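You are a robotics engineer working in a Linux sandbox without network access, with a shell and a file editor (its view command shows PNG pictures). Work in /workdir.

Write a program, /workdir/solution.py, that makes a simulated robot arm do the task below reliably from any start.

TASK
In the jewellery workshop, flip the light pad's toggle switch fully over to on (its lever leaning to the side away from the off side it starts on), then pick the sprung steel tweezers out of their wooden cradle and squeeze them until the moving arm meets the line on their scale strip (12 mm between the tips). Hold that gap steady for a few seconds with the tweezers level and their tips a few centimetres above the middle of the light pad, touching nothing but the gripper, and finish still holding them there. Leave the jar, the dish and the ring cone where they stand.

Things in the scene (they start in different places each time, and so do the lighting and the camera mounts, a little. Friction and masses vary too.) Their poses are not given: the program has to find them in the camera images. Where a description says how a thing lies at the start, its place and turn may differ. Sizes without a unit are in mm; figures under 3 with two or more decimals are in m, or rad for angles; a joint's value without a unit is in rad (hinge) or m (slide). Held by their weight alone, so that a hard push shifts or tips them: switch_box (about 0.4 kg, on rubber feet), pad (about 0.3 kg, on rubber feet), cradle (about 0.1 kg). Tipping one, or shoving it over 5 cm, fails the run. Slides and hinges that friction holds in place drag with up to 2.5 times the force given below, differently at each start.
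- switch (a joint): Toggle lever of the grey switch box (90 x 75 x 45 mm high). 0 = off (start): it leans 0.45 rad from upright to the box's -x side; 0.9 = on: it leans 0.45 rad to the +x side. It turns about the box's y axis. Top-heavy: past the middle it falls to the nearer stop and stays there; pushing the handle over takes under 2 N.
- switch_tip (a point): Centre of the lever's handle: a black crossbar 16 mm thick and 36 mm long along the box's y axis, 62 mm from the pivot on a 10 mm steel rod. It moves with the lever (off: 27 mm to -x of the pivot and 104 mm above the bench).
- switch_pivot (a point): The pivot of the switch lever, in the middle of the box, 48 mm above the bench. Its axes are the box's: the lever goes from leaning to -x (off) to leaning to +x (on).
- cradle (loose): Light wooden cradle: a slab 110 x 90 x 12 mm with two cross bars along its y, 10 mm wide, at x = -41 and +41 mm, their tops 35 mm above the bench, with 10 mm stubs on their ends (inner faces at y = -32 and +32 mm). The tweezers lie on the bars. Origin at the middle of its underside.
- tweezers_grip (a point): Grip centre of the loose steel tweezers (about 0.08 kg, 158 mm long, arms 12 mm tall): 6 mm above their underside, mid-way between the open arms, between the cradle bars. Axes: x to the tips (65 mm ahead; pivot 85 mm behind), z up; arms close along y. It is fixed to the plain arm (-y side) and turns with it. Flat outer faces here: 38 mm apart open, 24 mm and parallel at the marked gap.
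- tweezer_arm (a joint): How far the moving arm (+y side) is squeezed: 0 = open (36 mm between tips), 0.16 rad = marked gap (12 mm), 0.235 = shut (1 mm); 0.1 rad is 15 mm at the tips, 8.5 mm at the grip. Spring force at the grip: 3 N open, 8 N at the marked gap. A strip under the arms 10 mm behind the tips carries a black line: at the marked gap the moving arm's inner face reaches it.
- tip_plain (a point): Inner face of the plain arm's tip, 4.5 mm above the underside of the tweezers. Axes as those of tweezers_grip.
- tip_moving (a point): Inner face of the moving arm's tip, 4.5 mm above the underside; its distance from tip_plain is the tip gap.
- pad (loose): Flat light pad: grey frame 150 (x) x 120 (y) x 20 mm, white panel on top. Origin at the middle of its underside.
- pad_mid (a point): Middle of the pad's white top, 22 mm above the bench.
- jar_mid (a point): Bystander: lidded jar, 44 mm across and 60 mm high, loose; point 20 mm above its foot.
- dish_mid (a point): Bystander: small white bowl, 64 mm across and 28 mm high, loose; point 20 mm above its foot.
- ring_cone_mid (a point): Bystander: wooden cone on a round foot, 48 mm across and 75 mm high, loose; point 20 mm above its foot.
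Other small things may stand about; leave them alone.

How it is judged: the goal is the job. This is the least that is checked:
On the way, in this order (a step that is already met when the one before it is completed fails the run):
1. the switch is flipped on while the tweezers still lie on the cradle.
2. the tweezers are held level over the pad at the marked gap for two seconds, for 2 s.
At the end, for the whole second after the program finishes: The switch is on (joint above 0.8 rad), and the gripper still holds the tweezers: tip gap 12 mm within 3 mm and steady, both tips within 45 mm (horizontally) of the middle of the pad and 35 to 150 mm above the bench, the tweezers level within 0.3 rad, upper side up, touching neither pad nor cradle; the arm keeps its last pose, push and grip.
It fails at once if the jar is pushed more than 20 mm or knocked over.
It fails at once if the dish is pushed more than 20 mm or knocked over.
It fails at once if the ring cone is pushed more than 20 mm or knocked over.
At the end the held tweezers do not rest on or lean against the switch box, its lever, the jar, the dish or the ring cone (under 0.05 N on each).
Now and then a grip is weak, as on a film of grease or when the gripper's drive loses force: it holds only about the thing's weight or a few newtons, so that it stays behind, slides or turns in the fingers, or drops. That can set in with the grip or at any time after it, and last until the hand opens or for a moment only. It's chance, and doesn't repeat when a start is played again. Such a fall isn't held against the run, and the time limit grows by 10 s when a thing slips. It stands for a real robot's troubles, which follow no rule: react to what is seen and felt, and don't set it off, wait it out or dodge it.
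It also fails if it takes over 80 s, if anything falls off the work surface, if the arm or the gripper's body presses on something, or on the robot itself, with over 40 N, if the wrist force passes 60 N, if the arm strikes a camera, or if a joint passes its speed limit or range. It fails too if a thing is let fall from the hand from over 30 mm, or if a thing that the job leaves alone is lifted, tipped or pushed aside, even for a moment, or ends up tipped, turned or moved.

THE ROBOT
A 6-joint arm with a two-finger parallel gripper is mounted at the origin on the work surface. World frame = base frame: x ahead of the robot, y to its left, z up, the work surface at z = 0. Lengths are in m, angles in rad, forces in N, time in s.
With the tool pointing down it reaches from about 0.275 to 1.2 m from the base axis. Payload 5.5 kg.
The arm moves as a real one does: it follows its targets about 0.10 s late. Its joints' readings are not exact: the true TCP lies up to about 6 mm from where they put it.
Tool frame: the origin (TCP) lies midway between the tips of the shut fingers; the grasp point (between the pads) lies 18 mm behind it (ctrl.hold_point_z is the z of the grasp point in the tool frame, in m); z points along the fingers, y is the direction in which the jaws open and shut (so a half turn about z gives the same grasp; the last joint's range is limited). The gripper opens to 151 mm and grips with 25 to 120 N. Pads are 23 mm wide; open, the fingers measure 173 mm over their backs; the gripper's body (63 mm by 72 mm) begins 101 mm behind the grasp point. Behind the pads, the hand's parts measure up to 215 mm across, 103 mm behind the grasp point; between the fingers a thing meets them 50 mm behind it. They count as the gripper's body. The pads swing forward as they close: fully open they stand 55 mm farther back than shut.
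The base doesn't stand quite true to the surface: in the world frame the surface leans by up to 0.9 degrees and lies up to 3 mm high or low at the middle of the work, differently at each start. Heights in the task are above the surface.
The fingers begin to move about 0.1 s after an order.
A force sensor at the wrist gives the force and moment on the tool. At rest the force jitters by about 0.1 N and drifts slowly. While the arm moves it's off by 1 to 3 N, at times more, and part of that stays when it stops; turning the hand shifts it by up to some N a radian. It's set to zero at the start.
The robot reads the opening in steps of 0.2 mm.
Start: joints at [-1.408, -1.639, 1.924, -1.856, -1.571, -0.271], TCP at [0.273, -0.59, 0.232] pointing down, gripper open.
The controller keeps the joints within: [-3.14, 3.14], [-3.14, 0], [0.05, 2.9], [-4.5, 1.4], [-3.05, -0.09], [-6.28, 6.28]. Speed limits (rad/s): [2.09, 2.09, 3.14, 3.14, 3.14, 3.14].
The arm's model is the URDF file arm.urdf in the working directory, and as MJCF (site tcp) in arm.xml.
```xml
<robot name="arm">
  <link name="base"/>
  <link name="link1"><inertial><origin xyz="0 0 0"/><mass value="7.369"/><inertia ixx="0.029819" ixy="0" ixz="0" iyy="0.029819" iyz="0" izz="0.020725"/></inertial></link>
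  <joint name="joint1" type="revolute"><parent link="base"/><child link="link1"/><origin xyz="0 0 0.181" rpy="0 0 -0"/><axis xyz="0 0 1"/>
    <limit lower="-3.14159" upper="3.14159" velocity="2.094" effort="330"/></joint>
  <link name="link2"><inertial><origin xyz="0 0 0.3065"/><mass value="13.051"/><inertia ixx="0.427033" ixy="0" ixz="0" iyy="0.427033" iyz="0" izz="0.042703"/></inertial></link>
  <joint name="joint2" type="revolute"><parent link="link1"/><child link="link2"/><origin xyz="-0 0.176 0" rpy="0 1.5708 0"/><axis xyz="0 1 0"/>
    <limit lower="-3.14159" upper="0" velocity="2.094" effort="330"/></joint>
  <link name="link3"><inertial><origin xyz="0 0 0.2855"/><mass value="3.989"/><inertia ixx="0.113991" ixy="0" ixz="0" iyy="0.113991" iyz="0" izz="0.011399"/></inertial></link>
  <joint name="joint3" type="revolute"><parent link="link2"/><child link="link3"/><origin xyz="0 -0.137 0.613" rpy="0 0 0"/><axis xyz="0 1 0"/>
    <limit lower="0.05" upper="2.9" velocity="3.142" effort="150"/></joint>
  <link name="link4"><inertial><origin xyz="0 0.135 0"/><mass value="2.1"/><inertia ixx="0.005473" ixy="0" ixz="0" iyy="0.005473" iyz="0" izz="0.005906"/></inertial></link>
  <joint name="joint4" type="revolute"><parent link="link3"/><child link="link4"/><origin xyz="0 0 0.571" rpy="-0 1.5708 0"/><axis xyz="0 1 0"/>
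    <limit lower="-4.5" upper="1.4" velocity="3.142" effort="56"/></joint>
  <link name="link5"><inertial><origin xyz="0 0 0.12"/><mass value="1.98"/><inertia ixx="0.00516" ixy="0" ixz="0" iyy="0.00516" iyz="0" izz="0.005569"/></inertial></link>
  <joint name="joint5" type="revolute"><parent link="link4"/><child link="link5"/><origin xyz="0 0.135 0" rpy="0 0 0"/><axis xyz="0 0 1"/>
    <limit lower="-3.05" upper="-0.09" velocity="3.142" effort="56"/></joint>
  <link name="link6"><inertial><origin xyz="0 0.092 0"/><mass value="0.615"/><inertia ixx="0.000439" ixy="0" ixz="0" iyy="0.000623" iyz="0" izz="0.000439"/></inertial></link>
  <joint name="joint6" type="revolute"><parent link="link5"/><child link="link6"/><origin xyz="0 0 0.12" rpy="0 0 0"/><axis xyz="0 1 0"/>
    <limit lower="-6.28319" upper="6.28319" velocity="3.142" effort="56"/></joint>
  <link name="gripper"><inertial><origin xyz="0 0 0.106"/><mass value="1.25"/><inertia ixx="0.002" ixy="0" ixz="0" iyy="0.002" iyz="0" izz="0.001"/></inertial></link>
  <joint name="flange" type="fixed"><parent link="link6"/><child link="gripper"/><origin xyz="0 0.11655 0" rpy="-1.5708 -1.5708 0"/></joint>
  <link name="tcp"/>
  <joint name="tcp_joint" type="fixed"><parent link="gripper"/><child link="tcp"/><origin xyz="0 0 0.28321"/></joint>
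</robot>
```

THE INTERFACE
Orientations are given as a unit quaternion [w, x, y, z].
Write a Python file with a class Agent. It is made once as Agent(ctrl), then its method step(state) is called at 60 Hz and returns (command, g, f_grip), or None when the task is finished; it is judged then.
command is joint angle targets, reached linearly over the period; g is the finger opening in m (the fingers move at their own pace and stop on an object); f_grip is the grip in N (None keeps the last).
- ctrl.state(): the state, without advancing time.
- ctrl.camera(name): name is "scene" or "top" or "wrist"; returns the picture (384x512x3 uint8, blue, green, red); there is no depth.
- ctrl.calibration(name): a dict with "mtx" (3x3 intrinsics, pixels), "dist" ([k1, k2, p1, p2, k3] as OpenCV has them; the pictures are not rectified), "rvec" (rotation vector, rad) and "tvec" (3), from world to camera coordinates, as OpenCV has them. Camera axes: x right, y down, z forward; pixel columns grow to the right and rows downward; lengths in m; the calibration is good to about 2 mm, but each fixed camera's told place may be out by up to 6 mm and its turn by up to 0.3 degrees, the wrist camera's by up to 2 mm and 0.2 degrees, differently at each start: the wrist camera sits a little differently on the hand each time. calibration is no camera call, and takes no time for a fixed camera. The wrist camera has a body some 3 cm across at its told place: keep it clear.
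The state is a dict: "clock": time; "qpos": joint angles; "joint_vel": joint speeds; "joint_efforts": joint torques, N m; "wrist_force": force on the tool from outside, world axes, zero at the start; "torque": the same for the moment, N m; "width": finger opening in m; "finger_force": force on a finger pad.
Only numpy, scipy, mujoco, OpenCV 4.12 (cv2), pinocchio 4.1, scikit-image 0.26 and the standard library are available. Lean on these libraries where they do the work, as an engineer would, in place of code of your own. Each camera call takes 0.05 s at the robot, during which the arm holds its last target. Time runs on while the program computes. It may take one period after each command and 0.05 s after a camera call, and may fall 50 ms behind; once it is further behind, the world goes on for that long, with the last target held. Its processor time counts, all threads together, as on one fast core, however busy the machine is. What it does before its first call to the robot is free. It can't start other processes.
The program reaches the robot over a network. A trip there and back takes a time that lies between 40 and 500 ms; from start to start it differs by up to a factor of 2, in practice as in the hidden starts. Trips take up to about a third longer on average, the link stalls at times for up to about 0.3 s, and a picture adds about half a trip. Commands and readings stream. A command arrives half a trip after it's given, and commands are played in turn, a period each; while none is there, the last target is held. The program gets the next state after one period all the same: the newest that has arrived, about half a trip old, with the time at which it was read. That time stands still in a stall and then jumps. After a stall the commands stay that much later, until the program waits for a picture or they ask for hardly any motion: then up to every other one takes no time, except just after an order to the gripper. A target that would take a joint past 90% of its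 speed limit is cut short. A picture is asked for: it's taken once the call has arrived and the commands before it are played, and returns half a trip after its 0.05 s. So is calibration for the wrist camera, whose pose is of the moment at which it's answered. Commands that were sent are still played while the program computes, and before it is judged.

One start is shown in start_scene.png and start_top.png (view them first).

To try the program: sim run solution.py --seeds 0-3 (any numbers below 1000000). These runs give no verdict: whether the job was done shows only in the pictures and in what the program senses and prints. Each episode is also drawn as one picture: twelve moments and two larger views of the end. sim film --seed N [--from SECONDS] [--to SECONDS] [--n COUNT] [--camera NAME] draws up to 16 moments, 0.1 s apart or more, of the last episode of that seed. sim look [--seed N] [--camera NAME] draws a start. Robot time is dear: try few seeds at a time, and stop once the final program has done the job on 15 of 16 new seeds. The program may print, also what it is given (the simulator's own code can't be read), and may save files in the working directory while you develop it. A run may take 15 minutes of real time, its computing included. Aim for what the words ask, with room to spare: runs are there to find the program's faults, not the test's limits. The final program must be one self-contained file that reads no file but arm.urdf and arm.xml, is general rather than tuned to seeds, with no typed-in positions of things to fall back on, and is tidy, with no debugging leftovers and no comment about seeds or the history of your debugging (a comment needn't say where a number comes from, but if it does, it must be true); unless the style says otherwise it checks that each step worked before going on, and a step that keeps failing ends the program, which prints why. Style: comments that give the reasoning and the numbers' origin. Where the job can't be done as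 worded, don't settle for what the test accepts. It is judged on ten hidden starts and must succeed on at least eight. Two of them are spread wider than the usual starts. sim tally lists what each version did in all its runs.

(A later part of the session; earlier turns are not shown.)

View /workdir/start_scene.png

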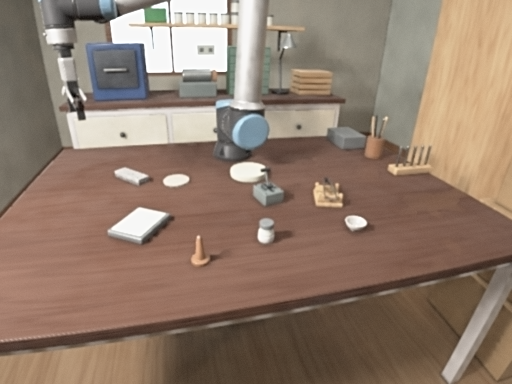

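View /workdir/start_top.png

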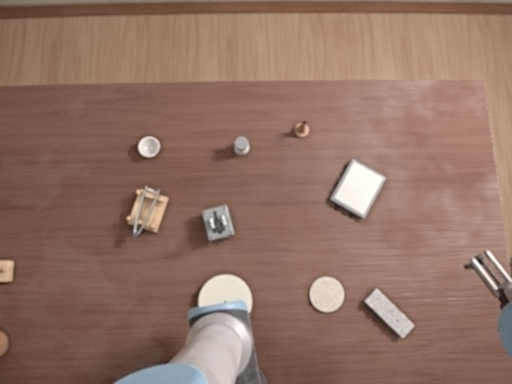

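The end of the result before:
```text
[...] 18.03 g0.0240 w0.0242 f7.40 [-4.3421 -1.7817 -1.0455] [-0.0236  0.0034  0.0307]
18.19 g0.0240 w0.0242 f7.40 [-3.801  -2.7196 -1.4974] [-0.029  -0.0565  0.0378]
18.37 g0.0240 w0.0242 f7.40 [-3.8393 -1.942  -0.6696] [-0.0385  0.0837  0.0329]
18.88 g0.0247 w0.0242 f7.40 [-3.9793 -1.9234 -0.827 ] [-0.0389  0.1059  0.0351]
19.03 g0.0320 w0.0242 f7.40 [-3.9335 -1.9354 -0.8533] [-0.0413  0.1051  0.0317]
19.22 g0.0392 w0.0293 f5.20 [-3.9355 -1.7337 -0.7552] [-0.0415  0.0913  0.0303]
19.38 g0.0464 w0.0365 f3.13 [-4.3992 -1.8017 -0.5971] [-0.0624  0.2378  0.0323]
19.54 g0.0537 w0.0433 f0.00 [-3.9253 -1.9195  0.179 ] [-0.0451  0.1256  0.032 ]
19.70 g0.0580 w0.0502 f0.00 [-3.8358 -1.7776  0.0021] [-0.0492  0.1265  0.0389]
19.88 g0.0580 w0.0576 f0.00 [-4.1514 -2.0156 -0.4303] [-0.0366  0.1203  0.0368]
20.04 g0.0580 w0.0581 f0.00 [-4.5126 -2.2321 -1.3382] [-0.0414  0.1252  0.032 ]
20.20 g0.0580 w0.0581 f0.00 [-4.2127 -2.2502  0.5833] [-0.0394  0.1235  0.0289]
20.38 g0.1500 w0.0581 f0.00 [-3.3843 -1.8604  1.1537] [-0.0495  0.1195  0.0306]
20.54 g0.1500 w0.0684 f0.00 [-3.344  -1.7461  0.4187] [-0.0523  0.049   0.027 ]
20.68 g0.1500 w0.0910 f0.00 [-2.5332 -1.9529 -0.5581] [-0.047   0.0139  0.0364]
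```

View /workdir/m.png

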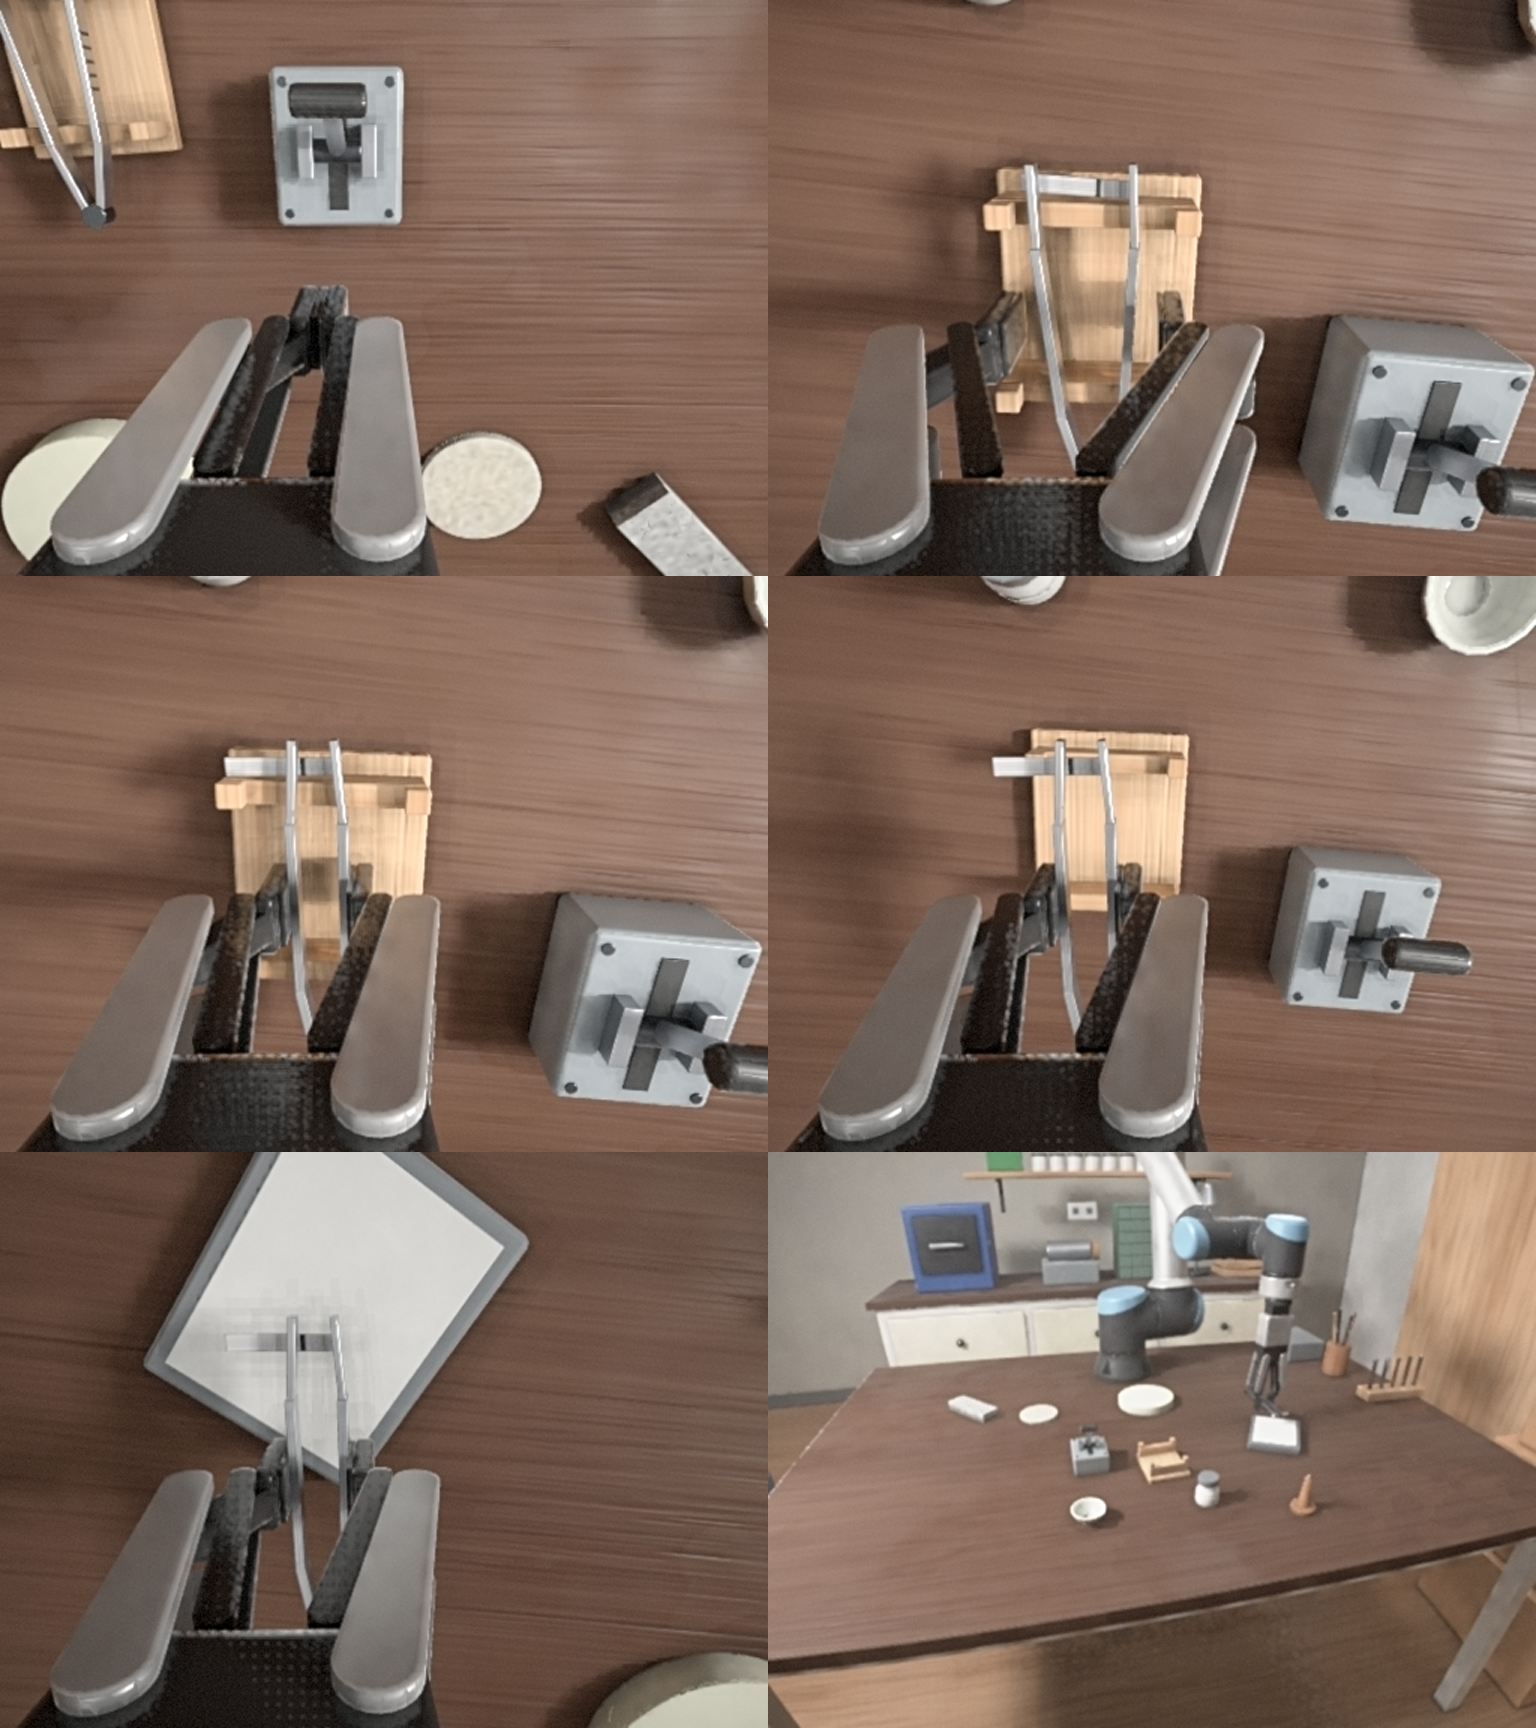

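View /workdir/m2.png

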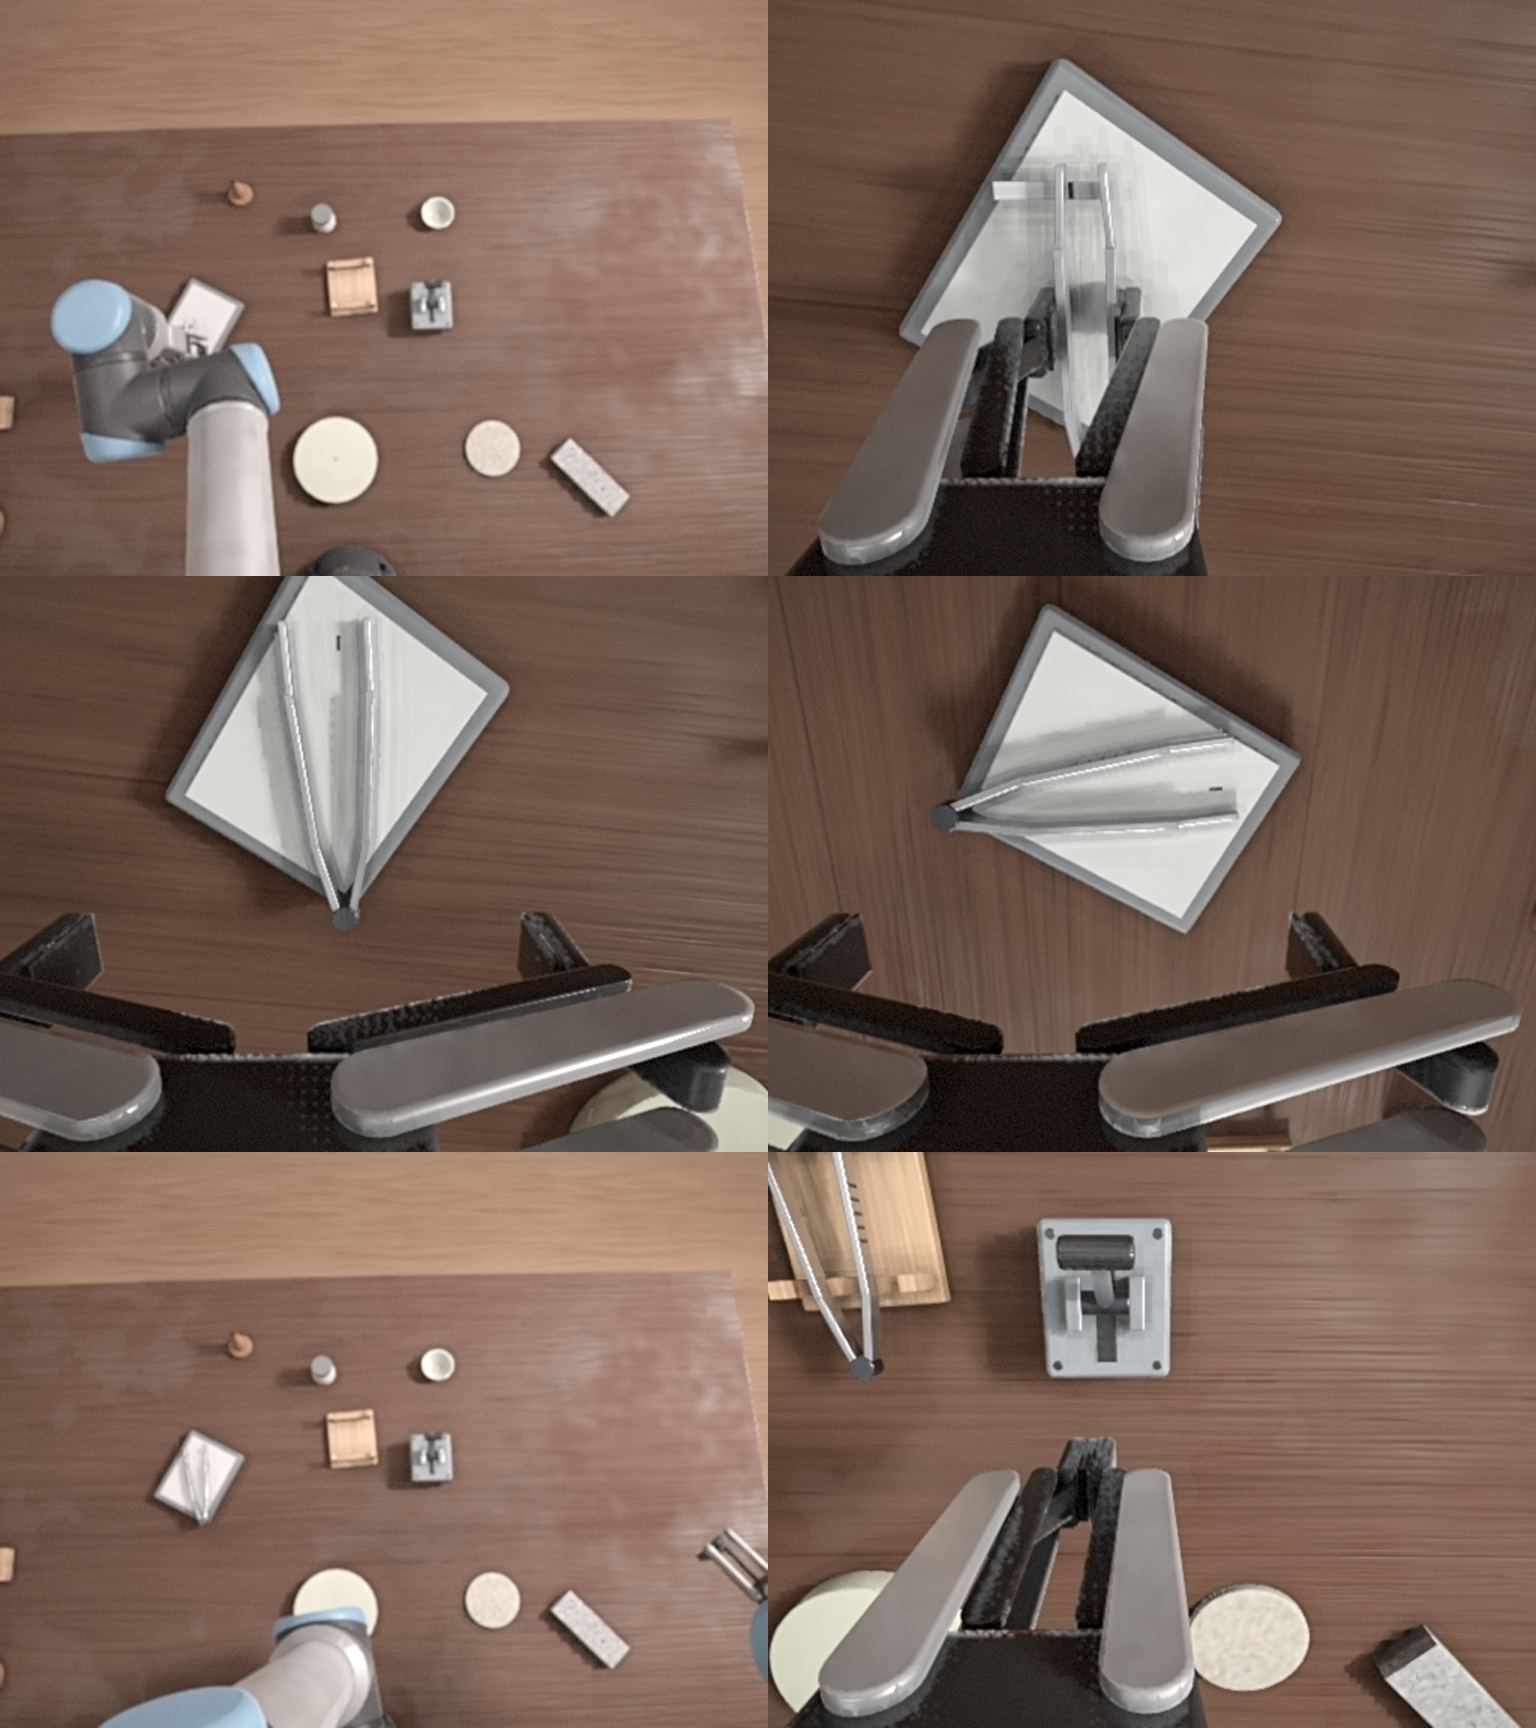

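```bash
cd /workdir; cat > dev/e.py <<'E'
import numpy as np,pickle,cv2,sys
sys.path.insert(0,'dev')
from c import rect
P,L=pickle.load(open('dev/p2.pkl','rb'))
def tip(i,p,z): 
    return rect(P[i],np.array(p[:2])+0.05*np.array([np.cos(.113),np.sin(.113)]),0.113,p[2]+z,.03,.04,.0001)
ps={1:(0.5842,-0.0066,0.026),2:(0.5842,-0.0066,0.026),3:(0.5842,-0.0066,0.1),4:(.45,.29,.053)}
cv2.imwrite('m.png',np.vstack([np.hstack([tip(i,ps[i],0.019) for i in ii]) for ii in ((1,2),(3,4))]))
E
python dev/e.py
for s in $(seq 8 47); do sim look --seed $s --camera top; done >/dev/null; python -c "
import cv2,numpy as np
im=[cv2.imread(f'pics/look_{i}.png')[80:300,60:440] for i in range(10,50)]
cv2.imwrite('m2.png',np.vstack([np.hstack(im[i:i+5]) for i in range(0,40,5)]))"
```

View /workdir/m.png

View /workdir/m2.png

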